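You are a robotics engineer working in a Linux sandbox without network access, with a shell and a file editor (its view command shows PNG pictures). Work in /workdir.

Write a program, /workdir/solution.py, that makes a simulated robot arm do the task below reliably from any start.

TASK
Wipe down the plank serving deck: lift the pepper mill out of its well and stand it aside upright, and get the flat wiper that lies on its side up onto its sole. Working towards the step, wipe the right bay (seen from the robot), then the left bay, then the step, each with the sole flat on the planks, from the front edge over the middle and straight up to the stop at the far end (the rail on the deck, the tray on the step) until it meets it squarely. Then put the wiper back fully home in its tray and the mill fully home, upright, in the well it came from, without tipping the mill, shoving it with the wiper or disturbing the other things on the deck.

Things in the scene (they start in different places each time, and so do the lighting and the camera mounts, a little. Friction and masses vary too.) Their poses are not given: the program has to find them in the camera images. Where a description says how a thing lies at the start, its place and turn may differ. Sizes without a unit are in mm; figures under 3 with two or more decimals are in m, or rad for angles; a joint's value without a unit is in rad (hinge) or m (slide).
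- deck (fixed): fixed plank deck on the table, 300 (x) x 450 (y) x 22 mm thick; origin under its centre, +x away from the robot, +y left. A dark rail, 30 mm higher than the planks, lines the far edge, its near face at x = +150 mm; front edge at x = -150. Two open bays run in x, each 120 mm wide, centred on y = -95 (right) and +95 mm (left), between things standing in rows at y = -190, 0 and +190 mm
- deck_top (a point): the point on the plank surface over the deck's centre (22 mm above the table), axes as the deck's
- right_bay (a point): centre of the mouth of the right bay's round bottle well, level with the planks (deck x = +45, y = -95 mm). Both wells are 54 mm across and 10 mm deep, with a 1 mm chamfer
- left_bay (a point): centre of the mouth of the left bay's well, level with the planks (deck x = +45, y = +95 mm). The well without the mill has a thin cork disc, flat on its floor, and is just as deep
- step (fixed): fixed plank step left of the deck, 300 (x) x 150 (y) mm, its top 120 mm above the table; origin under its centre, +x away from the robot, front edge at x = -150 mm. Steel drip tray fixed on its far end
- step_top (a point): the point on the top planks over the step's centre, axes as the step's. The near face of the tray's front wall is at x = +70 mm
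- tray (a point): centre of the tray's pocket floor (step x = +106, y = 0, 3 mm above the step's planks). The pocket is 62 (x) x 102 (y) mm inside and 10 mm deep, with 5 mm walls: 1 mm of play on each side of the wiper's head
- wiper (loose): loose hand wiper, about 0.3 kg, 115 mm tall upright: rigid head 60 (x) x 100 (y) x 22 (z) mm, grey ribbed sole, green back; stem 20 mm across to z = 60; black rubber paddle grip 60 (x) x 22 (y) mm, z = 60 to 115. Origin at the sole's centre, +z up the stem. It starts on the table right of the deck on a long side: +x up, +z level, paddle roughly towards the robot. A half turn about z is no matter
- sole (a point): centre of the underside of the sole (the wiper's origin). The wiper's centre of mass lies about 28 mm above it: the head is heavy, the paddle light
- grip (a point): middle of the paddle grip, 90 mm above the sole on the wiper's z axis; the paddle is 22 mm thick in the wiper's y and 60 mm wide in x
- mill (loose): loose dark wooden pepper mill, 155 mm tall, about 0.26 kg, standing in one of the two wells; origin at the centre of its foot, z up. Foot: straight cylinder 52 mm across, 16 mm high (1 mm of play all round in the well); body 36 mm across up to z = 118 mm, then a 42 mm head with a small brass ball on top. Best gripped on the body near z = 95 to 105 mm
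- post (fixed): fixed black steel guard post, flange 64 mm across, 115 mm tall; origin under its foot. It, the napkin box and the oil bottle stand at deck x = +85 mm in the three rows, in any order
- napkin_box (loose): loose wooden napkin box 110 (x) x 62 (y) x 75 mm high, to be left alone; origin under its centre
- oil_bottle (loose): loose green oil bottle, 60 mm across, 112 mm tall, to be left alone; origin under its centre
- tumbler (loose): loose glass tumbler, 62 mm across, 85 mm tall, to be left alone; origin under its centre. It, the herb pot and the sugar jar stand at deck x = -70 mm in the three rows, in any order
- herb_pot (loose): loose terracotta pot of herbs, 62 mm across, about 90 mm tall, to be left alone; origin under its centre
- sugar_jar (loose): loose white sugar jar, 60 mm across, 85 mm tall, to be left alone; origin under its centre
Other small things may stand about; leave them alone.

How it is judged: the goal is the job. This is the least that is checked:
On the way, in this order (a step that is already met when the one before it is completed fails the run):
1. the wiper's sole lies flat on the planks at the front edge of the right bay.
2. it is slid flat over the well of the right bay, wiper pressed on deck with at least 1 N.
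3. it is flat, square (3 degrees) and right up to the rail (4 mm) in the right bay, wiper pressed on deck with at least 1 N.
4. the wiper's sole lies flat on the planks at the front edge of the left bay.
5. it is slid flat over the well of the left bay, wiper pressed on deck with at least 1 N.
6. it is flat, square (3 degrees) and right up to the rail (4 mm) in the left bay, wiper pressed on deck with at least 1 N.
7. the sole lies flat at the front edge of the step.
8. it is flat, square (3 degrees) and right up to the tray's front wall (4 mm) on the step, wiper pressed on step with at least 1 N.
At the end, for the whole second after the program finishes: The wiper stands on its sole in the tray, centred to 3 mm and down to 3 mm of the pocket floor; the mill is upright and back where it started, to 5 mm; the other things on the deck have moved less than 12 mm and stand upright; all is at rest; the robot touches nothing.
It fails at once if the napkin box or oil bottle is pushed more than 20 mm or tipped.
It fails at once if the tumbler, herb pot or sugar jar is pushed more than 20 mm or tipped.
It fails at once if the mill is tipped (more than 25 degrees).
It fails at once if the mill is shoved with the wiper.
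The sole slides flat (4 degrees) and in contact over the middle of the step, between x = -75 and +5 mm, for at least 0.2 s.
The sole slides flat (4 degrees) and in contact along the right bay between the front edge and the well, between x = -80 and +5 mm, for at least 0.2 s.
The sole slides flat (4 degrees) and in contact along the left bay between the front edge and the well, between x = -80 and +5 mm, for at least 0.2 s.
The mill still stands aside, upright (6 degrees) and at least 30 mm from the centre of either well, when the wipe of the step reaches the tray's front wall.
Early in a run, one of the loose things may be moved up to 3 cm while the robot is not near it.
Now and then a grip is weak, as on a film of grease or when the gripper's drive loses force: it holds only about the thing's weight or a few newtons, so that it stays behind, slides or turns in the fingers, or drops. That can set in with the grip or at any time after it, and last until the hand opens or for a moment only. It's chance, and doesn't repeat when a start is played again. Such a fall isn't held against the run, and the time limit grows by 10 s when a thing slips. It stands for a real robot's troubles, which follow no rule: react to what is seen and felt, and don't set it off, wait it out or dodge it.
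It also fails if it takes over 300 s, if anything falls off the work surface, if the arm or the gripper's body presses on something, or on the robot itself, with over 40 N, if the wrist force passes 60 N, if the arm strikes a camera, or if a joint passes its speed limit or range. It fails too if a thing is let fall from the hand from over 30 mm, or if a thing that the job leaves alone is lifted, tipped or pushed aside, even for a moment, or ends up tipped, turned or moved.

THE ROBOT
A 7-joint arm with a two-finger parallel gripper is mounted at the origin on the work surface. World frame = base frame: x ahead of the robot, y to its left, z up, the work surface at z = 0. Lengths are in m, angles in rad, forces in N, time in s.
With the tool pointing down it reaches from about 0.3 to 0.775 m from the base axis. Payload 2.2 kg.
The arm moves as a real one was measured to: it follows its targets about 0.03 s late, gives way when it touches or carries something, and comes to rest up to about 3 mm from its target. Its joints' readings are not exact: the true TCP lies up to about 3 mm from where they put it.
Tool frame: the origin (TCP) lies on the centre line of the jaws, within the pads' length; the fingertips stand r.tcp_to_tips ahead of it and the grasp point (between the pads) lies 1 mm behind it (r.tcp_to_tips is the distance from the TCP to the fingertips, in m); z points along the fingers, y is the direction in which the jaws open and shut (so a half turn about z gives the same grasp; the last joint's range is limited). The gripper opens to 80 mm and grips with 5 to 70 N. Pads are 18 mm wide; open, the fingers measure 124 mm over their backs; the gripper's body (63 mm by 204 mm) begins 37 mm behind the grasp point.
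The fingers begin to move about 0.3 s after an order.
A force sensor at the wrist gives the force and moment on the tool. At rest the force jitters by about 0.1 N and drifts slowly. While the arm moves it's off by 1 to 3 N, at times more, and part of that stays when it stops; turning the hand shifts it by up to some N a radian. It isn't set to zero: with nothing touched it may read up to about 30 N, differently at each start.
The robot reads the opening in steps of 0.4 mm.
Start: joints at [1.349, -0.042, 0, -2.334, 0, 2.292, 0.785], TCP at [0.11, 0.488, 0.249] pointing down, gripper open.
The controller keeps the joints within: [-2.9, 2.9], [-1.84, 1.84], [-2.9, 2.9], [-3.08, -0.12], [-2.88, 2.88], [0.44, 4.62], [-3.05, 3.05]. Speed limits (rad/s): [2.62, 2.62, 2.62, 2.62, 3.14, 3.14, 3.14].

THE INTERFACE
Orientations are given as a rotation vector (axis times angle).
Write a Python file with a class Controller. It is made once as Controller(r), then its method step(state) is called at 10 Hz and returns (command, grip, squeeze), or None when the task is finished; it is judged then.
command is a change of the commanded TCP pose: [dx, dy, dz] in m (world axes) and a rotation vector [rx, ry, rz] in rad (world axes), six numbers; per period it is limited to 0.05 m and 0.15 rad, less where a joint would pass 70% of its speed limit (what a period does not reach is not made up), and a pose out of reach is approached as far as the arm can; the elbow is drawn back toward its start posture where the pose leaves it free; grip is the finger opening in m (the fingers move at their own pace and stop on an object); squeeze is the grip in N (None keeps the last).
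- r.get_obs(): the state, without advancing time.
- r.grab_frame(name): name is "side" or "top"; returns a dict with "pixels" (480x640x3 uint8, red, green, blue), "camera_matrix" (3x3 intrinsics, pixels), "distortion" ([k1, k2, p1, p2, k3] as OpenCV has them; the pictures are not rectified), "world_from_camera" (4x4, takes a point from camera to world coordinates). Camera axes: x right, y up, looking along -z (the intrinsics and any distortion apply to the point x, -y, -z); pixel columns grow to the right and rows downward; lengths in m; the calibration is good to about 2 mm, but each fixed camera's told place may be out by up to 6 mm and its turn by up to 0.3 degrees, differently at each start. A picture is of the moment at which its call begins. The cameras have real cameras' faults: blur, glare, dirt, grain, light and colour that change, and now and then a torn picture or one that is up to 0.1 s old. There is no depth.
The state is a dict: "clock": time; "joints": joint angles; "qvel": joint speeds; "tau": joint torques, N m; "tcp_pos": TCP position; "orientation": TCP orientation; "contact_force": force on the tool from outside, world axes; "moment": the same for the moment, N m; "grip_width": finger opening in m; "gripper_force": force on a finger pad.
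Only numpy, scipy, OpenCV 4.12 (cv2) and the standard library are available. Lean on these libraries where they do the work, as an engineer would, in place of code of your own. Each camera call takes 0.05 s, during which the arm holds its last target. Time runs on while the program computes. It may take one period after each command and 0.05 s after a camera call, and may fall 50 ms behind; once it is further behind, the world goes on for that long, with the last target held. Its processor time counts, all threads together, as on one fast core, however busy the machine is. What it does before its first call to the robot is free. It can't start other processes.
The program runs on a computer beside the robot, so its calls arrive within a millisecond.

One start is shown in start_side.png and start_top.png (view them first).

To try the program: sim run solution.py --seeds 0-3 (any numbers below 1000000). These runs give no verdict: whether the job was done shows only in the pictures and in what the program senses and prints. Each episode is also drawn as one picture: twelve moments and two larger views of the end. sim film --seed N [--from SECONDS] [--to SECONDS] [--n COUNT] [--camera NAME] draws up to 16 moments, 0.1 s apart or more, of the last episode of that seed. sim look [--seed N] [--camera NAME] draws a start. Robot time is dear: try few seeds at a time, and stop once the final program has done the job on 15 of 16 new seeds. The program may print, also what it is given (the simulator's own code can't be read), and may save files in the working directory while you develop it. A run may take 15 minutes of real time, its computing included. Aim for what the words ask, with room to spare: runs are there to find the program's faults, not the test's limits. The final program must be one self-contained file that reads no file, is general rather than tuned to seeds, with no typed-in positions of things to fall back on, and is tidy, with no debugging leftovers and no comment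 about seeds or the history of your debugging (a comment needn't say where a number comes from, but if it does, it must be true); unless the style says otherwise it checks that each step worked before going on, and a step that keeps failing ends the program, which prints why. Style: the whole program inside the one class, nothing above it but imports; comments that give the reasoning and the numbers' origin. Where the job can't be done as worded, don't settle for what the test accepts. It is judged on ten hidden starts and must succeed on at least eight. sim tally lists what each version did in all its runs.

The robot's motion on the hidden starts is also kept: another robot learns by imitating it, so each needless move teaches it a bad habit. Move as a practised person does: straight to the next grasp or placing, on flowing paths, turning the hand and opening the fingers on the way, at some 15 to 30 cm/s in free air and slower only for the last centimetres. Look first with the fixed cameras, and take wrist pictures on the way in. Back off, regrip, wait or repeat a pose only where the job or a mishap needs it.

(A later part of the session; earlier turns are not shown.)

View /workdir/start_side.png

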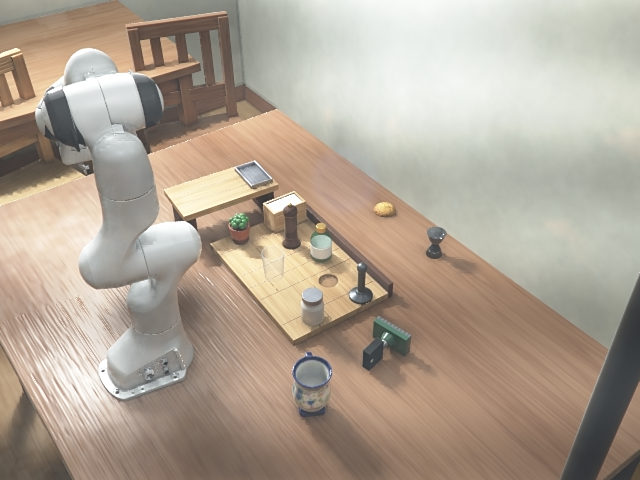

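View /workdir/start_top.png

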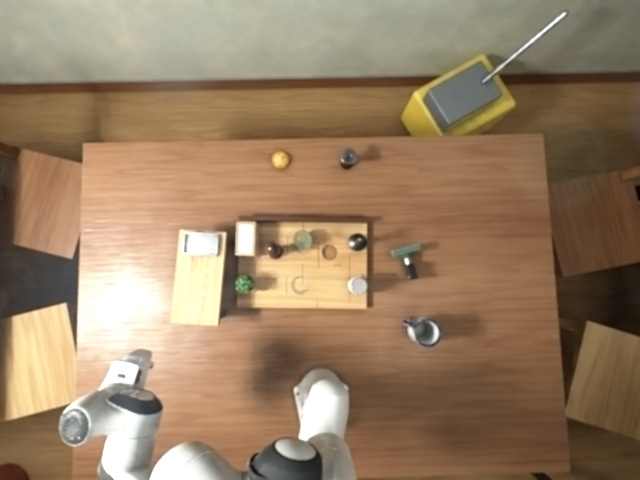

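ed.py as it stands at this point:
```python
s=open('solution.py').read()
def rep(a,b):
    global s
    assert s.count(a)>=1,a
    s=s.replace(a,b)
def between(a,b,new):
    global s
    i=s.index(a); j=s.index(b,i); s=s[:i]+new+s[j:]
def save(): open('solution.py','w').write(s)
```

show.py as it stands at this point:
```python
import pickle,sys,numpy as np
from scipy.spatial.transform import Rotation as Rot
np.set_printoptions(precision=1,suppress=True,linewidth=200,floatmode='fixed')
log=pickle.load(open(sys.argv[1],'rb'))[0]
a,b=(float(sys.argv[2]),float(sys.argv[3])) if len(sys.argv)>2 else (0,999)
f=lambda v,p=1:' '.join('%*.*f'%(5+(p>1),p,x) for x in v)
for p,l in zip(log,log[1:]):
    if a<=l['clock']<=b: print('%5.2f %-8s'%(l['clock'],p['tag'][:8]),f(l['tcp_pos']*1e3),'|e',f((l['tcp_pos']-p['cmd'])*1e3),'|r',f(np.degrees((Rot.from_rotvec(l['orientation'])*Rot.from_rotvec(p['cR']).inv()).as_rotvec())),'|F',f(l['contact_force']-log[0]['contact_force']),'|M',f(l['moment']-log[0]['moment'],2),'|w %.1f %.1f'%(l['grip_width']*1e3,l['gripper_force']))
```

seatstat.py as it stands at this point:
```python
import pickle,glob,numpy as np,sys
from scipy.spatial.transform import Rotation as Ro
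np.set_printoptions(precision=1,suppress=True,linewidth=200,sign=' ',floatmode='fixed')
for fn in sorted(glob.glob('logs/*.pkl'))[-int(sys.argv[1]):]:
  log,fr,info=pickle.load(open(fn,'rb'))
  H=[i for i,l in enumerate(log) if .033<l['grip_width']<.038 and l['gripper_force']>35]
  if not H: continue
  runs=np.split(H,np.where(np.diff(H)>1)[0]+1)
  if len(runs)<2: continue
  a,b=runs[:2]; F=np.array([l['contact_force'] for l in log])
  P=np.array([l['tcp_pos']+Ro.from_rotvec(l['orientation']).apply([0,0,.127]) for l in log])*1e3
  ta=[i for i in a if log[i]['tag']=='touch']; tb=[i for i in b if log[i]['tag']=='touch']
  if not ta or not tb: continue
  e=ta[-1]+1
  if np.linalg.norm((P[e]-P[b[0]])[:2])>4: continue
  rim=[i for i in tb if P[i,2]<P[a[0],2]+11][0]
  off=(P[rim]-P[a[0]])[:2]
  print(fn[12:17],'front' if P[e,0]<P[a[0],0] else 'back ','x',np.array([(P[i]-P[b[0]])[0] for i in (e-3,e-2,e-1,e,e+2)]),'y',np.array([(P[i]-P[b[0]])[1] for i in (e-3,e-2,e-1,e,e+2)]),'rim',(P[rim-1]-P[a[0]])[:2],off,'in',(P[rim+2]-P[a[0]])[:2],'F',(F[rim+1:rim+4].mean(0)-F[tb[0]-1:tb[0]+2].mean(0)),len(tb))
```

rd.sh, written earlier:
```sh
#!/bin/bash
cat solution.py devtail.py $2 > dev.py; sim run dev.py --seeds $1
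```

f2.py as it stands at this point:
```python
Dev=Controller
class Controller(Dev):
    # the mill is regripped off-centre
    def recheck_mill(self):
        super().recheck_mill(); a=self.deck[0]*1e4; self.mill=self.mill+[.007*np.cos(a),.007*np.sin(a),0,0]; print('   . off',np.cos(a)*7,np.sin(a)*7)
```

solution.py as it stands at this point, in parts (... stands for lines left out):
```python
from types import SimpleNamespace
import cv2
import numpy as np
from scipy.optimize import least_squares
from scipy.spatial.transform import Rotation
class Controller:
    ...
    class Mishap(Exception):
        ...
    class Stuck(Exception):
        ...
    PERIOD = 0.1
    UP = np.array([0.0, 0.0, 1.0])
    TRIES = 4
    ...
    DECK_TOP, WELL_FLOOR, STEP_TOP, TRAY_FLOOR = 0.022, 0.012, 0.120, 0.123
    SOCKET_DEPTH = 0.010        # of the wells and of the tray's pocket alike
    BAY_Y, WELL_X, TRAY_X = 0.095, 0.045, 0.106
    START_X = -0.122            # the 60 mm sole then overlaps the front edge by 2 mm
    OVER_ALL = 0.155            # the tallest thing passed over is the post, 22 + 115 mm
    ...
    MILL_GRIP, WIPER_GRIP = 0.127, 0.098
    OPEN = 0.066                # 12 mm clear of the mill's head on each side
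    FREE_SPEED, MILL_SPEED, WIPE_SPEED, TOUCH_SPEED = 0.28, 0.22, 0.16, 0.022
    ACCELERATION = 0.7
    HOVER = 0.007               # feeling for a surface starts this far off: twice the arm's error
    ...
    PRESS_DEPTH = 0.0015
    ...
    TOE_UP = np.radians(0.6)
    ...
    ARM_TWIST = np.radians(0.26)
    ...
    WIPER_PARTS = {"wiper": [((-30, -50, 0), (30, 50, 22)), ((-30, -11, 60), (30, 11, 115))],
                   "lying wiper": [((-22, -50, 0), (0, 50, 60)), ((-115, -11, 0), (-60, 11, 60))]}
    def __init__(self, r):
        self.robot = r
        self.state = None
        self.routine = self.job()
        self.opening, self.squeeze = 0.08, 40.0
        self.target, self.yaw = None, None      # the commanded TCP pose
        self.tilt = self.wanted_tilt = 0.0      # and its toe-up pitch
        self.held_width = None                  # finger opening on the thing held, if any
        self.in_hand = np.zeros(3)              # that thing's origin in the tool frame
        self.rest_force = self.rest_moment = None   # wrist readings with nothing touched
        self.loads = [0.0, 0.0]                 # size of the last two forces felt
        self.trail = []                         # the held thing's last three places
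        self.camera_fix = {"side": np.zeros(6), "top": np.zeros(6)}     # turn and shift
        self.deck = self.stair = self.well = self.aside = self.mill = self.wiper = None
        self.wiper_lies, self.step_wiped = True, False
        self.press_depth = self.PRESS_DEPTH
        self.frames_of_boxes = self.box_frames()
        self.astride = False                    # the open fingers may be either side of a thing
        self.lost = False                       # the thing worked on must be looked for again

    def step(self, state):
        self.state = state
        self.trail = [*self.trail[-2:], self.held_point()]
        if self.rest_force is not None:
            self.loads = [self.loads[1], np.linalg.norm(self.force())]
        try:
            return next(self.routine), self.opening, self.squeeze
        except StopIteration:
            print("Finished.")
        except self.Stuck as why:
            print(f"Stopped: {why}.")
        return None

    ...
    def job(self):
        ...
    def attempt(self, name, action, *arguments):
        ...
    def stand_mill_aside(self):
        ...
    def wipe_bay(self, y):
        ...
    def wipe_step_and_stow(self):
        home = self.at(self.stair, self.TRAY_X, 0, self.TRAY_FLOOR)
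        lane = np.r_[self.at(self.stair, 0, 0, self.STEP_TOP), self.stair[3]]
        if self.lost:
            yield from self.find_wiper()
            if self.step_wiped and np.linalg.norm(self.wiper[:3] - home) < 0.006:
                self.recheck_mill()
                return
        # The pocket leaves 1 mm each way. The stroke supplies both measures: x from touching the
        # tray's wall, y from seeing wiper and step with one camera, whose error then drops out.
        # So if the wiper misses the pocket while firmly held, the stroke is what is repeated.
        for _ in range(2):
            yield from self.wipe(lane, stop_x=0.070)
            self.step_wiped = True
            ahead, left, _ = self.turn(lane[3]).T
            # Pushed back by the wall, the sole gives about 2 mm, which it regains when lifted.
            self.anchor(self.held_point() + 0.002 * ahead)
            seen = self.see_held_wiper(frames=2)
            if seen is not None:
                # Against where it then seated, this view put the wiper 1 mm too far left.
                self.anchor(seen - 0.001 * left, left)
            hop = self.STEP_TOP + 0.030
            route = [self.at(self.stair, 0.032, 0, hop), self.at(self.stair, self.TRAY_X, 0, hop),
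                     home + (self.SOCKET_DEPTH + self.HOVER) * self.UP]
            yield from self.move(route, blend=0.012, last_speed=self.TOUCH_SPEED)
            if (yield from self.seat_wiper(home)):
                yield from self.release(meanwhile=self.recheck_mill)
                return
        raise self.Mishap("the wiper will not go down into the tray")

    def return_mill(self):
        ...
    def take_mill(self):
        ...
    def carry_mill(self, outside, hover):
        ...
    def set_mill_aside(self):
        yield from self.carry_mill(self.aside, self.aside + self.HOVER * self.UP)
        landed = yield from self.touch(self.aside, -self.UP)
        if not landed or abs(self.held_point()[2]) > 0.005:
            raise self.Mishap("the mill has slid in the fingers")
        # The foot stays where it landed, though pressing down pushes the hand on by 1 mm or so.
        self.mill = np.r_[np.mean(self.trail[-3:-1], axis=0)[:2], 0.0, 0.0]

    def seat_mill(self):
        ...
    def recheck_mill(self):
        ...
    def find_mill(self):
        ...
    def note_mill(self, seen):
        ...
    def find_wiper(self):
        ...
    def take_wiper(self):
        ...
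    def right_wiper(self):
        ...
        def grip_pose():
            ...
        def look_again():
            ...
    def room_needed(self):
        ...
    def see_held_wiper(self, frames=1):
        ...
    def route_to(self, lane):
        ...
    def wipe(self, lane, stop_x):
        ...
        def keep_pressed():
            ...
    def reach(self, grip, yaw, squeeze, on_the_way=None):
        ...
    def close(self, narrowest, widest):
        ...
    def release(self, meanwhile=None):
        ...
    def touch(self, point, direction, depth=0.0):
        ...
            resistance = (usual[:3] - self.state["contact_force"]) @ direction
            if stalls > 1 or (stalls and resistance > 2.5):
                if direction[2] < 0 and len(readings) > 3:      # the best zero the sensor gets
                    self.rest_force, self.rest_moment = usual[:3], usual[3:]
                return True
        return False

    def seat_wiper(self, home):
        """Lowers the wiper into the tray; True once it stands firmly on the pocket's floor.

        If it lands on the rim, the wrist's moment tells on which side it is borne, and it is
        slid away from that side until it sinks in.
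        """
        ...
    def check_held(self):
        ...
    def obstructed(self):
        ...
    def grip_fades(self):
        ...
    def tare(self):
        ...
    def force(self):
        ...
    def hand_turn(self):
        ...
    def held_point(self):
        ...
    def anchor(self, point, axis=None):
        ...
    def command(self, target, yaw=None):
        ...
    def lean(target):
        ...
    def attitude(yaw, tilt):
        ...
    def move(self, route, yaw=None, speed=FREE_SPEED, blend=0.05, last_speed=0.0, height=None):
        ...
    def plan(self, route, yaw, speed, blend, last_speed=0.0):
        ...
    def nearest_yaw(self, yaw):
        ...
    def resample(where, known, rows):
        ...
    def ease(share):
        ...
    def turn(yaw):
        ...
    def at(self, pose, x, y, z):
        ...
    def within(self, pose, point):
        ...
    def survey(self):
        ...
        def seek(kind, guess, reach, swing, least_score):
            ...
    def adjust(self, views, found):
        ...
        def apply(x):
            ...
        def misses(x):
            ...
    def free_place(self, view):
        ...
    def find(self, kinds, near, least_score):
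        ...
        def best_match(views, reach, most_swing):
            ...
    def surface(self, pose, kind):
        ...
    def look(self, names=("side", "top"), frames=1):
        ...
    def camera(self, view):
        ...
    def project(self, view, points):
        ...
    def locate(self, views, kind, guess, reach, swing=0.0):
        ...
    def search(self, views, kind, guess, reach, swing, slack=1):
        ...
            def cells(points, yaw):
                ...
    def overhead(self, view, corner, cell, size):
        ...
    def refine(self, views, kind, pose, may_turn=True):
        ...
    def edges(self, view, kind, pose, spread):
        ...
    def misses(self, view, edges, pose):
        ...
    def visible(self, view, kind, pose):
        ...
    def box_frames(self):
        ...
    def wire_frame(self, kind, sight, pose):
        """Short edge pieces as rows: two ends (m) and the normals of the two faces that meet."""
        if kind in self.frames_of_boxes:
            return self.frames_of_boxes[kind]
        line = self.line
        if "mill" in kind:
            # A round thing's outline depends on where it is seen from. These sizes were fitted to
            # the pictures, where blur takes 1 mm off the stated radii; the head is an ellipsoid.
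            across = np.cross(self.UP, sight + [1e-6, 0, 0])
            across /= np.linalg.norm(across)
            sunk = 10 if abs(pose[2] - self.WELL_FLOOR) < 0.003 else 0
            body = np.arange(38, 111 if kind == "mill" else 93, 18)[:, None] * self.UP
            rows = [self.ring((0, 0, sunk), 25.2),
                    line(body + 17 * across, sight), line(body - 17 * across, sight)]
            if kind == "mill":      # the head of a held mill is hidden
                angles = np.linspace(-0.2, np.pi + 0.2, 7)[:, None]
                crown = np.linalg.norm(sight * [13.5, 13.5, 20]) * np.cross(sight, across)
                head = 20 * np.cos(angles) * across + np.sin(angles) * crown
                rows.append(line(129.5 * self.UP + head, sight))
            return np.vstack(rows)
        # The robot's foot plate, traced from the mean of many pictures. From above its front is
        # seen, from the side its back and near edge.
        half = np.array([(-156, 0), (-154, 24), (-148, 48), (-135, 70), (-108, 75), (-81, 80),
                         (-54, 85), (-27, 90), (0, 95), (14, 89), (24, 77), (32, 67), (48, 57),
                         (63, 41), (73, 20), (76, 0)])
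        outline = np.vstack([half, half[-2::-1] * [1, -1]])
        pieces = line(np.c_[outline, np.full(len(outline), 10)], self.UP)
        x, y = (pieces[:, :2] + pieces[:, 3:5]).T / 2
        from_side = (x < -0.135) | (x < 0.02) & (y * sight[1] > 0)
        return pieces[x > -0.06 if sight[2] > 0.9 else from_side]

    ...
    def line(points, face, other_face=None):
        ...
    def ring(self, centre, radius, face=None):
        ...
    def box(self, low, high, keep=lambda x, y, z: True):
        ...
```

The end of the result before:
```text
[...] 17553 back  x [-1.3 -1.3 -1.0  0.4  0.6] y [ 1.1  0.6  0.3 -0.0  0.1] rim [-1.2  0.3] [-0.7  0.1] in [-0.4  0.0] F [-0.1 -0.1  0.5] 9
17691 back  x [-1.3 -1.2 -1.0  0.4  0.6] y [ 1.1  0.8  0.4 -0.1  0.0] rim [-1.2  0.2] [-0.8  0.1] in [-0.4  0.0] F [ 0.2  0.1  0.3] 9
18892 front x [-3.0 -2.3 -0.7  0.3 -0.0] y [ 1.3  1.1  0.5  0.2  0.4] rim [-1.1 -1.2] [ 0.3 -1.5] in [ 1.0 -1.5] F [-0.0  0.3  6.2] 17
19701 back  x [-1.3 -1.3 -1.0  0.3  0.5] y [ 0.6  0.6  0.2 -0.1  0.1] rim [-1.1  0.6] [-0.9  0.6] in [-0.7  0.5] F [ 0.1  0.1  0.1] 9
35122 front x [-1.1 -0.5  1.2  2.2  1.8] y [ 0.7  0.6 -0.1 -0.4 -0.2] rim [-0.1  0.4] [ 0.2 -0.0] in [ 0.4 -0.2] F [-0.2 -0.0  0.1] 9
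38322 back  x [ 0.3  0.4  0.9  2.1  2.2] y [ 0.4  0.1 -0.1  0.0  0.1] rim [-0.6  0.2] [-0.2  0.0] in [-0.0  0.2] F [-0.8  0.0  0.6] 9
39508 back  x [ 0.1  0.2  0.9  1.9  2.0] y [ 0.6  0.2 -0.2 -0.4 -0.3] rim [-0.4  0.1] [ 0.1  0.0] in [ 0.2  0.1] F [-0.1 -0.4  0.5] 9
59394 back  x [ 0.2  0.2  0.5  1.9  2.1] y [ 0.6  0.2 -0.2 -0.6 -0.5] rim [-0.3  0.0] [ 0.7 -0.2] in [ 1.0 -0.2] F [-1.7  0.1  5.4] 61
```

```bash
cd /workdir && cat > e10.py <<'E'
from ed import *
between('''        # The foot stays where it landed''','''    def recheck_mill''','''        # Pressing down pushes the hand on a little; the foot lags by about 0.6 mm per N of drag.
        self.mill = np.r_[(self.held_point() + 0.0006 * self.force())[:2], 0.0, 0.0]

    def seat_mill(self):
        """Brings the mill to its well and lowers it; True once it is in.

        If it lands on the rim, it is slid round in a widening spiral until it sinks. The turns
        are 1.6 mm apart, less than the well's 2 mm of play.
        """
        # Sinking slowly, the arm was found to hang back about 1 mm towards its base.
        aim = self.well + 0.001 * np.r_[self.well[:2], 0.0] / np.linalg.norm(self.well[:2])
        yield from self.carry_mill(self.mill[:3], aim + (self.SOCKET_DEPTH + self.HOVER) * self.UP)
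        if not (yield from self.touch(aim, -self.UP, self.SOCKET_DEPTH)):
            raise self.Mishap("the mill has slid in the fingers")
        # On the rim it stops 9 mm high. At any other height it is in, if lower in the fingers.
        if abs(self.held_point()[2] - self.WELL_FLOOR - 0.009) > 0.003:
            return True

        centre, angle, radius = np.array(self.state["tcp_pos"]), 0.0, 0.0015
        while radius < 0.011:
            z = self.state["tcp_pos"][2]
            spot = centre + radius * self.turn(angle)[:, 0]
            yield self.command(np.r_[spot[:2], z - self.PRESS_DEPTH])
            self.check_held()
            # Friction is 3 N at most, so a harder push sideways is from the well's wall.
            if z < centre[2] - 0.003 or np.linalg.norm(self.force()[:2]) > 8.0:
                yield self.command(self.state["tcp_pos"])
                yield from self.touch(self.well, -self.UP, 2 * self.SOCKET_DEPTH)
                return self.held_point()[2] < self.WELL_FLOOR + 0.006 or z > centre[2] - 0.001
            if self.state["tcp_pos"][2] > z - 0.0004:       # it is given time while it sinks
                angle += min(0.002 / radius, 0.8)
                radius = 0.0015 + 0.0016 * angle / (2 * np.pi)
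        return False

''')
rep('''        self.trail = [*self.trail[-2:], self.held_point()]
''','')
rep('''        self.trail = []                         # the held thing's last three places
''','')
between('''        if "mill" in kind:
''','''        # The robot's foot plate''','''        if kind == "mill":
            # A round thing's outline depends on where it is seen from. These sizes were fitted to
            # the pictures, where blur takes 1 mm off the stated radii; the head is an ellipsoid.
            across = np.cross(self.UP, sight + [1e-6, 0, 0])
            across /= np.linalg.norm(across)
            sunk = 10 if abs(pose[2] - self.WELL_FLOOR) < 0.003 else 0
            body = np.arange(38, 111, 18)[:, None] * self.UP
            angles = np.linspace(-0.2, np.pi + 0.2, 7)[:, None]
            crown = np.linalg.norm(sight * [13.5, 13.5, 20]) * np.cross(sight, across)
            head = 129.5 * self.UP + 20 * np.cos(angles) * across + np.sin(angles) * crown
            return np.vstack([self.ring((0, 0, sunk), 25.2), line(body + 17 * across, sight),
                              line(body - 17 * across, sight), line(head, sight)])
''')
save()
E
python3 e10.py
cat > f2.py <<'E'
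Dev=Controller
class Controller(Dev):
    # the mill is regripped off-centre
    def recheck_mill(self):
        super().recheck_mill(); a=self.deck[0]*1e4; r=.003 if self.deck[0]<.47 else .006; self.mill=self.mill+[r*np.cos(a),r*np.sin(a),0,0]; print('   . off',np.cos(a)*r,np.sin(a)*r)
E
./rd.sh 11-14 f2.py | grep -v "Wiped\|done$\|drawn\|stroke\|wiper 1 s"
```

```text
seed 11: ran (42.79 s, 0.99 s of it while the program computed)
  peaks (forces smoothed over 0.04 s; joint_speed as a share of its limit): {'wrist_N': 7.81, 'joint_speed': 0.44}
  printed:
       . deck [ 0.514  0.089  0.    -0.087] step [ 0.471  0.423  0.    -0.128] wiper [ 0.081 -0.371  0.   ] -0.01 well [0.045 0.095 0.012] aside [0.21 0.09 0.  ]
       . seat True 0.9 s [0.6 0.3 0.4] [-0.3 -1.4  6. ]
       . 32.4 mill 2 score 0.49 d [0.3 1.  0.  0. ] hand [0. 0. 0.]
       . off 0.001348050177085247 0.005846602493761692
       . seat mill 4.2 s [-0.4  4.9 -0.6] [-0.9 -1.8  8.6]
       . 41.4 mill 1 score 0.62 d [-0.9 -1.4  0.   0. ] hand [0. 0. 0.]
    Finished.
    logs/1799224782001514114.pkl q4min -2.82 q4max -1.26
seed 12: ran (42.85 s, 0.95 s of it while the program computed)
  peaks (forces smoothed over 0.04 s; joint_speed as a share of its limit): {'wrist_N': 9.66, 'joint_speed': 0.36}
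  printed:
       . deck [ 0.461  0.127  0.    -0.057] step [ 0.416  0.448  0.    -0.098] wiper [ 0.041 -0.341  0.   ] 0.17 well [0.045 0.095 0.012] aside [0.21  0.095 0.   ]
       . seat True 0.9 s [0.6 0.4 0.4] [ 0.1 -1.3  6.5]
       . 32.0 mill 2 score 0.48 d [-1.5  0.3  0.   0. ] hand [0. 0. 0.]
       . off -0.0007786761587811319 -0.002897181982504009
       . seat mill 4.8 s [ 0.7 -3.3 -0.4] [-1.  -0.2  8.5]
       . 41.5 mill 1 score 0.51 d [-0.5 -1.4  0.   0. ] hand [0. 0. 0.]
    Finished.
    logs/1799224781788297247.pkl q4min -2.95 q4max -1.53
seed 13: ran (49.69 s, 0.99 s of it while the program computed)
  peaks (forces smoothed over 0.04 s; joint_speed as a share of its limit): {'wrist_N': 9.5, 'joint_speed': 0.37}
  printed:
       . deck [ 0.482  0.082  0.    -0.043] step [ 0.421  0.415  0.    -0.1  ] wiper [ 0.084 -0.367  0.   ] 0.33 well [ 0.045 -0.095  0.012] aside [ 0.21 -0.1   0.  ]
       . seat True 0.9 s [0.8 0.2 0.4] [-0.1 -1.4  7.2]
       . 32.3 mill 2 score 0.51 d [-0.9 -0.7  0.   0. ] hand [0. 0. 0.]
       . off -0.005243108342531281 -0.002917158704712323
       . seat mill 10.6 s [-4.9 -3.6 -0.2] [-0.6  0.7  6.4]
       . 48.3 mill 1 score 0.48 d [-1.7 -2.2  0.   0. ] hand [0. 0. 0.]
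    Finished.
    logs/1799224784235400393.pkl q4min -2.93 q4max -1.64
seed 14: ran (45.26 s, 0.96 s of it while the program computed)
  peaks (forces smoothed over 0.04 s; joint_speed as a share of its limit): {'wrist_N': 11.17, 'joint_speed': 0.48}
  printed:
       . deck [ 0.445 -0.08   0.     0.079] step [0.37  0.238 0.    0.099] wiper [ 0.086 -0.373  0.   ] 0.24 well [0.045 0.095 0.012] aside [0.21  0.095 0.   ]
       . seat True 1.2 s [ 1.5 -1.8  0.6] [ 0.  -1.   5.3]
       . 33.0 mill 2 score 0.48 d [-0.8  0.9  0.   0. ] hand [0. 0. 0.]
       . off -0.002482015976890957 0.0016851102902949785
       . seat mill 6.2 s [-2.7 -0.  -0.5] [-0.6 -0.6  9.2]
       . 43.9 mill 1 score 0.58 d [-1.8 -2.8  0.   0. ] hand [0. 0. 0.]
    Finished.
    logs/1799224782136869936.pkl q4min -3.02 q4max -1.38
4 run
```

```bash
cd /workdir && cat > e11.py <<'E'
from ed import *
rep('''                yield from self.touch(self.well, -self.UP, 2 * self.SOCKET_DEPTH)
                return self.held_point()[2] < self.WELL_FLOOR + 0.006 or z > centre[2] - 0.001
''','''                return (yield from self.touch(self.well, -self.UP, 2 * self.SOCKET_DEPTH))
''')
save()
E
python3 e11.py; L=logs/1799224782136869936.pkl; python3 show.py $L 29.6 33.2; python3 - <<'E'
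import pickle,glob,numpy as np
np.set_printoptions(precision=1,suppress=True)
for fn in sorted(glob.glob('/workdir/logs/*.pkl'))[-32:]:
  log,fr,info=pickle.load(open(fn,'rb'))
  W=[f for f in fr if f[0]=='wiper' and len(f[2]['side'])==2 and f[1]['gripper_force']>50]
  if not W: continue
  f=W[-1]; s=info['stair']; R=np.array([[np.cos(s[3]),-np.sin(s[3])],[np.sin(s[3]),np.cos(s[3])]])
  T=[l for l in log if l['clock']>f[1]['clock'] and l['tag'] in('touch','seat_wiper') and l['clock']<f[1]['clock']+3 and l['grip_width']<.025]
  P=np.array([(l['held'][:2]-s[:2])@R*1e3-[106,0] for l in T]); F=np.array([l['contact_force'] for l in T]); z=np.array([l['held'][2] for l in T])
  k=np.argmax(z<.1335)
  print(fn[-9:-4],s[:2]*1e3,'seen',(f[3][1][:2]-s[:2])@R*1e3,'d',(f[3][1]-f[3][0])[:2]@R*1e3,'at rim',P[k],'F in',(F[k+1:k+4].mean(0)-F[:2].mean(0))[:2]@R,len(T))
E
```

```text
29.61 move     402.2 239.5 217.0 |e  -2.0   0.2   1.5 |r   0.1   0.0  -0.2 |F  -1.5  -0.1   4.0 |M  -0.10   0.57  -0.03 |w 21.3 70.0
29.71 move     407.2 240.0 217.0 |e  -1.4   0.2   1.5 |r   0.1   0.0  -0.2 |F  -1.3   0.3   3.7 |M  -0.11   0.57  -0.02 |w 21.3 70.0
29.81 touch    409.5 240.3 217.0 |e  -1.2   0.6   1.5 |r   0.1   0.0  -0.2 |F  -1.7   0.5   3.6 |M  -0.07   0.56  -0.02 |w 21.3 70.0
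29.91 touch    411.0 240.4 217.0 |e  -1.9   0.7   1.5 |r   0.1   0.0  -0.2 |F  -1.6   0.1   3.3 |M  -0.06   0.59  -0.01 |w 21.3 70.0
30.01 touch    413.2 240.3 217.0 |e  -2.0   0.6   1.5 |r   0.1   0.0  -0.2 |F  -1.9   0.4   3.0 |M  -0.05   0.58  -0.04 |w 21.3 70.0
30.11 touch    415.7 240.3 217.0 |e  -1.7   0.5   1.5 |r   0.1   0.0  -0.2 |F  -1.8   0.3   3.4 |M  -0.07   0.58  -0.03 |w 21.3 70.0
30.21 touch    417.2 240.3 217.1 |e  -2.3   0.4   1.6 |r   0.1   0.1  -0.1 |F  -4.9  -0.4   5.0 |M  -0.14   1.25   0.01 |w 21.3 70.0
30.31 touch    417.7 240.4 217.2 |e  -4.0   0.2   1.7 |r   0.0   0.3  -0.1 |F  -6.9  -1.2   5.9 |M  -0.29   1.72   0.02 |w 21.3 70.0
30.41 wipe     418.2 240.5 217.3 |e  -3.6   0.3   1.8 |r  -0.0   0.4  -0.1 |F  -7.1  -1.6   6.0 |M  -0.31   1.80   0.01 |w 21.3 70.0
30.61 move     418.1 240.5 217.3 |e  -3.2   0.3   0.9 |r  -0.0   0.4  -0.1 |F  -6.9  -1.7   5.6 |M  -0.36   1.73  -0.01 |w 21.3 70.0
30.71 move     417.9 240.6 217.4 |e  -1.7   0.2  -2.7 |r  -0.0   0.4  -0.1 |F  -3.3  -0.9  -2.0 |M  -0.19   0.97  -0.00 |w 21.3 70.0
30.81 move     417.1 241.3 220.2 |e   0.9   0.4  -7.6 |r  -0.0   0.3  -0.0 |F  -1.2  -0.3  -5.0 |M  -0.03   0.42  -0.08 |w 21.3 70.0
30.91 move     415.2 242.0 230.6 |e   1.6   0.5  -6.0 |r  -0.0  -0.0   0.1 |F   0.3   0.5  -3.1 |M   0.04  -0.04  -0.02 |w 21.3 70.0
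31.01 move     413.7 242.3 241.9 |e  -1.8  -0.0  -1.4 |r  -0.0  -0.2   0.1 |F  -1.2   0.5  -1.0 |M   0.00   0.13  -0.03 |w 21.3 70.0
31.11 move     418.3 243.0 246.7 |e  -6.1  -0.5   0.6 |r   0.0  -0.2  -0.1 |F  -2.0   0.0  -1.5 |M   0.00   0.19  -0.03 |w 21.3 70.0
31.21 move     430.9 244.4 246.4 |e  -7.3  -0.5  -0.3 |r   0.2  -0.1  -0.2 |F  -1.5   0.8  -2.0 |M  -0.01   0.10  -0.03 |w 21.3 70.0
31.31 move     447.5 246.0 244.5 |e  -5.6  -0.3  -2.1 |r   0.2  -0.1  -0.2 |F   0.1   0.9  -3.2 |M   0.01  -0.02  -0.02 |w 21.3 70.0
31.41 move     462.2 247.7 243.9 |e  -3.7   0.0  -2.3 |r   0.2  -0.0  -0.2 |F   0.0   0.8  -2.8 |M   0.03  -0.07  -0.02 |w 21.3 70.0
31.51 move     472.3 248.8 243.4 |e  -2.5   0.2  -0.7 |r   0.2   0.0  -0.2 |F   0.1   0.3  -1.4 |M   0.02  -0.06  -0.02 |w 21.3 70.0
31.61 move     477.7 249.2 240.5 |e  -1.7   0.2  -0.2 |r   0.1   0.2  -0.2 |F   0.1   0.6  -2.4 |M   0.01  -0.06  -0.02 |w 21.3 70.0
31.71 move     479.7 249.2 236.4 |e  -1.2   0.0  -0.7 |r   0.0   0.3  -0.2 |F   0.6   0.5  -2.5 |M  -0.00  -0.01  -0.01 |w 21.3 70.0
31.81 touch    480.7 249.4 233.7 |e  -1.0   0.2  -1.2 |r   0.0   0.3  -0.2 |F  -0.3   0.7  -3.2 |M   0.02  -0.01  -0.03 |w 21.3 70.0
31.91 touch    481.0 249.5 232.4 |e  -0.9   0.5  -0.3 |r   0.0   0.3  -0.2 |F  -0.3   0.2  -2.7 |M   0.02   0.00  -0.02 |w 21.3 70.0
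32.01 touch    481.2 249.4 230.7 |e  -0.9   0.5   0.2 |r   0.0   0.3  -0.2 |F   0.1   0.3  -2.5 |M   0.02   0.00  -0.02 |w 21.3 70.0
32.11 touch    481.9 249.2 230.0 |e  -0.3   0.5   1.7 |r   0.1   0.2  -0.1 |F  -0.8  -0.2   2.4 |M   0.13   0.31   0.03 |w 21.3 70.0
32.21 seat_wip 481.9 249.1 229.9 |e  -0.6   1.1   1.9 |r   0.1   0.2  -0.1 |F  -1.2   0.5   2.6 |M   0.34   0.37   0.01 |w 21.3 70.1
32.31 seat_wip 482.1 248.8 229.8 |e  -0.6   1.6   1.9 |r   0.1   0.1  -0.1 |F  -0.8   0.9   2.8 |M   0.46   0.37   0.00 |w 21.3 70.1
32.41 seat_wip 482.3 247.6 228.8 |e  -0.9   1.0   1.0 |r   0.0   0.2  -0.2 |F  -0.4   0.8  -2.0 |M   0.04   0.01  -0.02 |w 21.3 70.0
32.51 seat_wip 482.5 247.2 225.9 |e  -0.7  -0.2  -0.9 |r  -0.0   0.2  -0.1 |F  -0.3   0.5  -2.8 |M   0.00  -0.03  -0.02 |w 21.3 70.0
32.61 touch    482.4 247.9 224.2 |e  -0.7   0.5  -0.5 |r  -0.0   0.2  -0.0 |F   0.0   0.4  -2.6 |M   0.03  -0.00  -0.03 |w 21.3 70.0
32.71 touch    482.4 247.7 222.5 |e  -0.7   0.3   0.1 |r  -0.0   0.2  -0.1 |F  -0.2   0.1  -2.4 |M   0.01   0.00  -0.03 |w 21.3 70.0
32.81 touch    482.6 247.5 220.4 |e  -0.5   0.1   0.1 |r  -0.0   0.2  -0.1 |F  -0.2  -0.4   1.4 |M  -0.01   0.17  -0.03 |w 21.3 70.0
32.91 touch    482.9 247.5 220.2 |e  -0.2   0.1   2.2 |r   0.0   0.1  -0.1 |F  -0.2  -0.6   2.8 |M  -0.11   0.19  -0.01 |w 21.3 70.0
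33.01 release  483.0 247.6 220.3 |e   0.0   0.1   0.0 |r   0.0   0.1  -0.1 |F  -0.4  -0.5   1.6 |M  -0.08   0.25   0.00 |w 21.3 70.0
75237 [486.  415.4] seen [40.4 -0.1] d [-1.6  0.2] at rim [0.1 0.3] F in [ 0.5 -0. ] 9
82166 [370.5 237.9] seen [41.3 -1.2] d [-0.7 -1. ] at rim [-0.1 -0. ] F in [-0.5 -0.2] 9
20222 [416.4 447.6] seen [40.5  0.3] d [-1.5  0.6] at rim [0.  0.3] F in [-0.2 -0.1] 9
49501 [470.6 422.6] seen [40.6 -1.1] d [-1.4 -0.8] at rim [-0.   0.3] F in [-0.  -0.2] 9
90304 [420.6 415.1] seen [40.2 -1.2] d [-1.8 -0.7] at rim [-0.2  0.1] F in [-0.1 -0.1] 9
81290 [370.5 237.9] seen [41.2 -1.1] d [-0.8 -0.9] at rim [-0.1  0. ] F in [0.1 0.2] 9
42679 [420.6 415.1] seen [40.2 -1.2] d [-1.8 -0.8] at rim [-0.2  0.1] F in [-0.3 -0.1] 9
56699 [470.6 422.6] seen [40.6 -1. ] d [-1.4 -0.7] at rim [-0.   0.3] F in [-0.3 -0. ] 9
21350 [416.4 447.6] seen [40.4  0.3] d [-1.6  0.6] at rim [0.  0.3] F in [-0.  0.] 9
82042 [370.5 237.9] seen [41.2 -1.1] d [-0.8 -0.9] at rim [-0.1  0. ] F in [-0.3 -0.3] 9
64468 [463.9 259.3] seen [41.3 -1.2] d [-0.7 -0.5] at rim [ 0.2 -0. ] F in [0.2 0. ] 9
49117 [409.6 256.5] seen [40.6 -0.9] d [-1.4 -0.3] at rim [ 0.1 -0. ] F in [ 0.1 -0.2] 9
32042 [514.2 350.1] seen [40.9 -0. ] d [-1.1  0.2] at rim [0.1 0.1] F in [-0.1 -0.2] 9
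59371 [503.3 377.6] seen [41.1 -0.8] d [-0.9 -0.6] at rim [0.1 0.2] F in [-0.2  0.2] 9
99312 [375.1 287.4] seen [40.8 -0.6] d [-1.2 -0. ] at rim [ 0.1 -0. ] F in [0.1 0.2] 9
38609 [414.5 365.6] seen [40.7 -0.8] d [-1.3 -0.3] at rim [0.1 0.4] F in [0.1 0.4] 9
05115 [398.8 225. ] seen [41.1 -1.7] d [-0.9 -1.3] at rim [-0.   0.2] F in [-0.2 -0.1] 9
24174 [375.1 287.4] seen [40.8 -0.9] d [-1.2 -0.4] at rim [ 0.1 -0. ] F in [-0.1 -0. ] 9
19113 [375.1 287.4] seen [40.7 -0.8] d [-1.3 -0.4] at rim [ 0.1 -0.1] F in [-0.2  0.2] 9
33100 [414.5 365.6] seen [40.9 -1. ] d [-1.1 -0.6] at rim [0.1 0.1] F in [ 0.2 -0.3] 9
82148 [514.2 350.1] seen [40.9 -0.2] d [-1.1  0. ] at rim [0.1 0.1] F in [0.  0.3] 9
76710 [503.3 377.6] seen [41.1 -1.2] d [-0.9 -1. ] at rim [0.1 0.1] F in [-0.1 -0.1] 9
39141 [514.2 350.1] seen [40.8 -0.1] d [-1.2  0.1] at rim [0.1 0.1] F in [-0.1 -0.3] 9
38478 [417. 289.] seen [40.3 -1.2] d [-1.7 -0.7] at rim [-0.2  0. ] F in [ 0.1 -0.2] 9
43714 [508.4 355. ] seen [40.7 -0.8] d [-1.3 -0.5] at rim [-0.4  0. ] F in [0.  0.1] 9
53420 [412.5 256.1] seen [41.6 -1.5] d [-0.4 -1.1] at rim [ 0.2 -0. ] F in [0.1 0.1] 9
97247 [416.4 447.6] seen [40.1  0. ] d [-1.9  0.1] at rim [0.  0.3] F in [-0.1 -0.2] 9
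14114 [470.6 422.6] seen [40.6 -0.8] d [-1.4 -0.7] at rim [-0.   0.3] F in [-0.  -0.1] 9
69936 [370.5 237.9] seen [41.2 -1.3] d [-0.8 -1.2] at rim [0.6 0.1] F in [-0.9  0.2] 12
00393 [420.6 415.1] seen [40.2 -1.1] d [-1.8 -0.7] at rim [-0.2  0.1] F in [-0.1  0.1] 9
```

```bash
cd /workdir && awk 'length>100{print FILENAME": "FNR": "length}' solution.py; ./rd.sh 102-102 | grep "seat\|s,\|ran"; ./rd.sh 19-19 | grep "seat\|s,\|ran"; python3 seatstat.py 2
```

```text
seed 102: ran (50.39 s, 1.09 s of it while the program computed)
    8.3 s, mill aside: done
    20.1 s, right bay: the wiper did not meet the stop where it should
    28.0 s, right bay: done
    33.6 s, left bay: done
       . seat True 0.9 s [ 1.  -0.1  0.5] [-0.2 -0.6  6.9]
    41.4 s, step and tray: done
       . seat mill 2.7 s [ 1.7 -0.4 -0.2] [-1.3  0.1  5.2]
    49.0 s, mill home: done
seed 19: ran (43.17 s, 0.97 s of it while the program computed)
    9.0 s, mill aside: done
    19.9 s, right bay: done
    25.5 s, left bay: done
       . seat True 0.9 s [0.8 0.1 0.5] [-0.3 -1.3  6.1]
    33.3 s, step and tray: done
       . seat mill 3.3 s [ 1.5 -0.1  0. ] [-1.4 -0.   7. ]
    41.8 s, mill home: done
86147 back  x [-0.9 -0.9 -0.6  0.7  0.9] y [ 1.3  0.8  0.5  0.1  0.2] rim [-0.3  0.1] [ 0.2 -0.0] in [ 0.6 -0.1] F [-0.1  0.2  0.4] 9
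89132 front x [-1.5 -0.9  0.8  1.8  1.5] y [ 1.1  0.9  0.2 -0.0  0.1] rim [-0.1  0.4] [ 0.3 -0.1] in [ 0.5 -0.2] F [-0.5  0.1  0.2] 9
```

```bash
cd /workdir && L=$(ls logs/*86147.pkl); python3 show.py $L 16.7 20.4; python3 show.py logs/1799224593945653420.pkl 16.7 19.9
```

```text
16.75 touch    324.2 -157.6 123.1 |e  -1.9   2.0   0.3 |r   0.1   0.1  -0.0 |F   0.3   0.5  -3.0 |M   0.04  -0.03   0.00 |w 21.3 70.0
16.85 touch    324.8 -158.0 121.2 |e  -1.6   2.1   0.6 |r   0.2   0.1  -0.0 |F   0.4   0.3  -3.2 |M   0.04  -0.03   0.01 |w 21.3 70.0
16.95 touch    325.7 -158.7 119.3 |e  -0.9   1.7   0.9 |r   0.1   0.1  -0.0 |F  -0.2   0.9   1.9 |M   0.12   0.30  -0.06 |w 21.3 70.0
17.05 touch    326.3 -159.1 119.1 |e  -0.3   1.3   2.9 |r   0.1   0.0  -0.0 |F  -1.2   1.9   7.9 |M   0.31   0.56  -0.04 |w 21.3 70.0
17.20 move     326.5 -159.2 119.2 |e  -1.2   1.2   1.6 |r   0.0  -0.0  -0.0 |F  -1.1   0.7   3.4 |M   0.06   0.53  -0.03 |w 21.3 70.0
17.30 move     328.4 -159.4 119.2 |e  -3.7   1.1   1.5 |r   0.0  -0.0  -0.0 |F  -1.7   0.7   2.7 |M   0.02   0.64  -0.01 |w 21.3 70.0
17.40 move     335.6 -159.9 119.2 |e  -6.0   0.8   1.5 |r  -0.0  -0.1  -0.0 |F  -2.0   0.7   2.6 |M   0.04   0.69  -0.01 |w 21.3 70.0
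17.50 move     348.3 -160.3 119.2 |e  -6.7   0.7   1.5 |r  -0.0  -0.2   0.0 |F  -2.0   0.1   1.8 |M   0.01   0.62  -0.01 |w 21.3 70.0
17.60 move     364.2 -160.5 119.2 |e  -6.2   0.9   1.5 |r  -0.0  -0.2   0.0 |F  -1.3   0.1   2.2 |M   0.02   0.57   0.02 |w 21.3 70.0
17.70 move     380.2 -160.9 119.2 |e  -5.7   0.9   1.5 |r  -0.0  -0.2   0.0 |F  -0.9   0.4   2.3 |M   0.02   0.56  -0.01 |w 21.3 70.0
17.80 move     395.5 -161.3 119.2 |e  -6.0   0.8   1.5 |r   0.0  -0.2   0.0 |F  -1.1   0.6   3.6 |M   0.02   0.56   0.01 |w 21.3 70.0
17.90 move     410.9 -161.6 119.3 |e  -6.2   0.9   1.5 |r   0.0  -0.2   0.0 |F  -0.8  -0.0   2.8 |M   0.02   0.58  -0.00 |w 21.3 70.0
18.00 move     426.5 -161.9 119.3 |e  -6.1   1.0   1.5 |r   0.0  -0.2   0.0 |F  -0.6   0.0   2.0 |M   0.03   0.56  -0.00 |w 21.3 70.0
18.10 move     442.1 -162.2 119.3 |e  -6.1   1.0   1.5 |r   0.0  -0.2   0.0 |F  -2.1   1.0   2.5 |M   0.04   0.56  -0.01 |w 21.3 70.0
18.20 move     457.6 -162.5 119.3 |e  -6.1   1.1   1.5 |r   0.0  -0.2   0.0 |F  -2.1   0.4   2.3 |M   0.03   0.56  -0.00 |w 21.3 70.0
18.30 move     473.1 -162.6 119.3 |e  -6.1   1.3   1.5 |r   0.1  -0.2   0.0 |F  -1.3   0.9   2.8 |M   0.02   0.56  -0.00 |w 21.3 70.0
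18.40 move     488.7 -162.7 119.3 |e  -6.0   1.6   1.5 |r   0.1  -0.2   0.0 |F  -1.5   0.2   2.4 |M  -0.01   0.55  -0.01 |w 21.3 70.0
18.50 move     504.2 -163.1 119.4 |e  -6.1   1.6   1.5 |r   0.1  -0.2   0.0 |F  -0.5   0.1   3.0 |M  -0.00   0.57  -0.01 |w 21.3 70.0
18.60 move     519.4 -163.5 119.4 |e  -5.8   1.6   1.5 |r   0.1  -0.2   0.0 |F  -1.4  -0.5   3.2 |M   0.00   0.55  -0.02 |w 21.3 70.0
18.70 move     533.5 -163.8 119.4 |e  -4.9   1.5   1.5 |r   0.1  -0.2   0.0 |F  -1.4   0.6   3.1 |M  -0.01   0.52  -0.01 |w 21.3 70.0
18.80 move     545.1 -164.2 119.4 |e  -3.7   1.4   1.5 |r   0.1  -0.1   0.0 |F  -1.1   0.4   3.1 |M  -0.00   0.48   0.01 |w 21.3 70.0
18.90 move     553.3 -164.5 119.4 |e  -2.6   1.3   1.5 |r   0.1  -0.1   0.0 |F  -1.1   0.3   2.7 |M   0.00   0.48  -0.00 |w 21.3 70.0
19.00 move     558.3 -164.8 119.4 |e  -2.0   1.1   1.5 |r   0.1  -0.0   0.0 |F  -1.3   0.1   3.1 |M   0.03   0.48   0.00 |w 21.3 70.0
19.10 touch    560.9 -165.1 119.4 |e  -1.5   1.3   1.5 |r   0.1  -0.0   0.0 |F  -1.0   0.7   2.8 |M   0.15   0.47  -0.03 |w 21.3 70.0
19.20 touch    562.5 -165.6 119.4 |e  -2.1   1.2   1.5 |r   0.0  -0.0   0.0 |F  -1.1   0.5   2.6 |M   0.19   0.50  -0.02 |w 21.3 70.0
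19.30 touch    564.6 -166.1 119.4 |e  -2.2   1.0   1.5 |r   0.0   0.0   0.1 |F  -1.5   0.4   2.9 |M   0.20   0.49  -0.01 |w 21.3 70.0
19.40 touch    566.9 -166.4 119.4 |e  -2.1   0.7   1.5 |r  -0.0   0.0   0.1 |F  -1.3   0.2   2.6 |M   0.17   0.47   0.01 |w 21.3 70.0
19.50 touch    568.7 -166.4 119.5 |e  -2.5   0.7   1.6 |r  -0.0   0.1   0.0 |F  -3.9   0.4   3.6 |M   0.09   1.02  -0.09 |w 21.3 70.0
19.60 touch    569.1 -166.4 119.6 |e  -4.2   0.7   1.7 |r   0.0   0.3  -0.0 |F  -6.2   1.1   5.1 |M   0.26   1.55  -0.09 |w 21.3 70.0
19.70 wipe     569.5 -166.4 119.7 |e  -3.9   0.7   1.8 |r   0.0   0.4  -0.0 |F  -6.3   1.0   5.1 |M   0.25   1.67  -0.09 |w 21.3 70.0
19.80 move     569.5 -166.4 119.7 |e  -3.0   0.6   1.1 |r   0.0   0.4  -0.1 |F  -6.6   1.2   5.6 |M   0.30   1.69  -0.05 |w 21.3 70.0
19.90 move     568.8 -166.4 119.6 |e   0.1   0.4  -1.2 |r   0.0   0.5  -0.1 |F  -1.2   0.1  -1.5 |M   0.09   0.37  -0.03 |w 21.3 70.0
ls: cannot access 'logs/*86147.pkl': No such file or directory
Traceback (most recent call last):
  File "/workdir/show.py", line 4, in <module>
    log=pickle.load(open(sys.argv[1],'rb'))[0]
                    ~~~~^^^^^^^^^^^^^^^^^^
FileNotFoundError: [Errno 2] No such file or directory: '16.7'
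```

```bash
cd /workdir && L=$(ls logs/*86147*.pkl); python3 show.py $L 16.7 20.4; python3 - <<E
import pickle
log,fr,info=pickle.load(open("$L",'rb'))
for f in fr[1:5]: print(f[0],f[1]['clock'],((f[3][1]-f[3][0])*1e3).round(1))
E
```

```text
16.73 touch    324.1 -157.0 123.1 |e  -1.9   2.0   0.3 |r   0.2   0.1  -0.0 |F   0.3   0.5  -3.0 |M   0.04  -0.03   0.00 |w 21.3 70.0
16.83 touch    324.8 -157.3 121.2 |e  -1.6   2.1   0.6 |r   0.2   0.1  -0.0 |F   0.4   0.4  -3.3 |M   0.04  -0.03   0.01 |w 21.3 70.0
16.93 touch    325.5 -158.0 119.1 |e  -1.0   1.7   0.7 |r   0.1   0.1  -0.0 |F  -0.7   2.2   4.0 |M   0.37   0.25  -0.03 |w 21.3 70.0
17.03 touch    326.2 -158.6 119.0 |e  -0.2   1.2   2.8 |r   0.0  -0.0  -0.0 |F  -1.4   2.0   6.7 |M   0.40   0.34  -0.00 |w 21.3 70.0
17.18 move     326.4 -158.6 119.0 |e  -1.2   1.1   1.5 |r   0.0  -0.0  -0.0 |F  -1.9   1.1   5.2 |M   0.23   0.37  -0.00 |w 21.3 70.0
17.28 move     328.4 -158.8 119.0 |e  -3.6   1.0   1.5 |r   0.0  -0.1  -0.0 |F  -1.8   0.4   1.9 |M   0.12   0.36   0.00 |w 21.3 70.0
17.38 move     335.7 -159.4 119.0 |e  -5.7   0.7   1.5 |r  -0.1  -0.2  -0.0 |F  -1.8   0.4   2.6 |M   0.13   0.40  -0.00 |w 21.3 70.0
17.48 move     348.5 -159.7 119.0 |e  -6.5   0.7   1.5 |r  -0.1  -0.2  -0.0 |F  -1.7   0.3   1.9 |M   0.08   0.36  -0.00 |w 21.3 70.0
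17.58 move     364.4 -160.0 119.0 |e  -6.0   0.9   1.5 |r  -0.0  -0.2   0.0 |F  -1.9   0.3   1.7 |M   0.09   0.31   0.02 |w 21.3 70.0
17.68 move     380.5 -160.4 119.0 |e  -5.5   0.9   1.5 |r  -0.0  -0.2   0.0 |F  -1.2  -0.0   2.8 |M   0.09   0.30  -0.00 |w 21.3 70.0
17.78 move     395.8 -160.8 119.1 |e  -5.7   0.8   1.5 |r  -0.0  -0.2   0.0 |F  -1.6   0.8   2.4 |M   0.08   0.29   0.02 |w 21.3 70.0
17.88 move     411.2 -161.2 119.1 |e  -5.9   0.9   1.5 |r  -0.0  -0.2   0.0 |F  -1.2   0.3   2.3 |M   0.08   0.31   0.00 |w 21.3 70.0
17.98 move     426.8 -161.5 119.1 |e  -5.8   0.9   1.5 |r   0.0  -0.2   0.0 |F  -1.8  -0.3   2.0 |M   0.08   0.29   0.00 |w 21.3 70.0
18.08 move     442.4 -161.8 119.1 |e  -5.8   1.0   1.5 |r   0.0  -0.2   0.0 |F  -2.0   0.5   2.2 |M   0.10   0.29  -0.01 |w 21.3 70.0
18.18 move     457.9 -162.1 119.1 |e  -5.8   1.1   1.5 |r   0.0  -0.3   0.0 |F  -1.3   0.4   1.8 |M   0.09   0.30   0.00 |w 21.3 70.0
18.28 move     473.5 -162.3 119.1 |e  -5.8   1.4   1.5 |r   0.1  -0.3   0.0 |F  -1.1   0.6   2.5 |M   0.07   0.30  -0.00 |w 21.3 70.0
18.38 move     489.1 -162.4 119.2 |e  -5.8   1.6   1.5 |r   0.1  -0.3   0.0 |F  -1.4   0.4   2.4 |M   0.04   0.30  -0.00 |w 21.3 70.0
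18.48 move     504.6 -162.8 119.2 |e  -5.8   1.6   1.5 |r   0.1  -0.3   0.0 |F  -0.8  -0.5   2.4 |M   0.05   0.31  -0.01 |w 21.3 70.0
18.58 move     519.8 -163.2 119.2 |e  -5.5   1.6   1.5 |r   0.1  -0.3   0.0 |F  -0.9  -0.8   2.7 |M   0.06   0.29  -0.01 |w 21.3 70.0
18.68 move     533.9 -163.6 119.2 |e  -4.6   1.5   1.5 |r   0.1  -0.2   0.0 |F  -1.2   0.9   2.6 |M   0.04   0.26  -0.01 |w 21.3 70.0
18.78 move     545.5 -164.0 119.2 |e  -3.4   1.5   1.5 |r   0.1  -0.2   0.0 |F  -0.8   0.2   3.3 |M   0.05   0.22   0.02 |w 21.3 70.0
18.88 move     553.7 -164.3 119.2 |e  -2.3   1.3   1.5 |r   0.1  -0.2   0.0 |F  -0.8   0.2   2.5 |M   0.05   0.23   0.00 |w 21.3 70.0
18.98 move     558.7 -164.6 119.2 |e  -1.7   1.1   1.5 |r   0.1  -0.1   0.0 |F  -1.2   0.1   2.8 |M   0.07   0.23   0.01 |w 21.3 70.0
19.08 touch    561.4 -165.0 119.3 |e  -1.2   1.3   1.5 |r   0.1  -0.1   0.0 |F  -0.9   0.5   2.5 |M   0.19   0.23  -0.01 |w 21.3 70.0
19.18 touch    563.0 -165.5 119.3 |e  -1.8   1.2   1.5 |r   0.0  -0.1   0.0 |F  -1.3   0.3   2.5 |M   0.22   0.24  -0.00 |w 21.3 70.0
19.28 touch    565.1 -166.0 119.2 |e  -1.9   0.9   1.5 |r   0.0  -0.1   0.1 |F  -1.0   0.7   2.6 |M   0.20   0.25  -0.00 |w 21.3 70.0
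19.38 touch    567.4 -166.3 119.2 |e  -1.7   0.6   1.5 |r  -0.0  -0.1   0.1 |F  -1.5   0.2   2.5 |M   0.15   0.22   0.02 |w 21.3 70.0
19.48 touch    569.2 -166.3 119.3 |e  -2.1   0.6   1.6 |r  -0.0  -0.0   0.0 |F  -2.3   0.3   3.8 |M   0.07   0.64  -0.07 |w 21.3 70.0
19.58 touch    570.5 -166.3 119.5 |e  -3.1   0.6   1.8 |r  -0.0   0.1   0.0 |F  -3.3   0.7   3.5 |M   0.14   0.78  -0.06 |w 21.3 70.0
19.68 touch    572.8 -166.4 119.7 |e  -2.9   0.6   2.0 |r  -0.0   0.1   0.0 |F  -3.3   0.5   4.3 |M   0.12   0.78  -0.08 |w 21.3 70.0
19.78 touch    575.3 -166.5 119.8 |e  -2.7   0.6   2.1 |r  -0.0   0.0   0.0 |F  -3.4   0.6   4.4 |M   0.10   0.75  -0.06 |w 21.3 70.0
19.88 touch    577.6 -166.5 119.9 |e  -2.6   0.6   2.2 |r  -0.0   0.0   0.0 |F  -2.7   0.5   4.4 |M   0.12   0.71  -0.07 |w 21.3 70.0
19.98 touch    579.8 -166.6 119.9 |e  -2.5   0.6   2.2 |r  -0.0   0.0   0.0 |F  -3.0   0.6   4.6 |M   0.12   0.65  -0.06 |w 21.3 70.0
20.08 wipe     581.2 -166.7 119.9 |e  -1.1   0.5   2.2 |r  -0.0   0.0   0.0 |F  -2.2   0.4   4.4 |M   0.12   0.60  -0.07 |w 21.3 70.0
20.18 release  581.2 -166.7 119.9 |e   0.0   0.0   0.0 |r  -0.0   0.0  -0.0 |F  -1.9  -0.0   2.2 |M   0.04   0.44  -0.03 |w 21.3 70.0
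20.28 release  581.2 -166.7 119.9 |e  -0.1   0.0   0.0 |r  -0.0   0.1  -0.0 |F  -1.5  -0.1   2.0 |M   0.02   0.38  -0.02 |w 21.3 70.0
20.38 release  581.2 -166.6 119.9 |e  -0.1   0.0   0.0 |r  -0.1   0.1  -0.1 |F  -1.4  -0.1   1.9 |M   0.04   0.37   0.00 |w 21.3 70.0
lying wiper 9.6333 [ 0.   0.   0.  -1.9]
wiper 13.6833 [1.2 1.5 0.  0. ]
wiper 17.0333 [-1.3 -0.1  0.   0. ]
lying wiper 20.6833 [   5.8    6.1    0.  -231. ]
```

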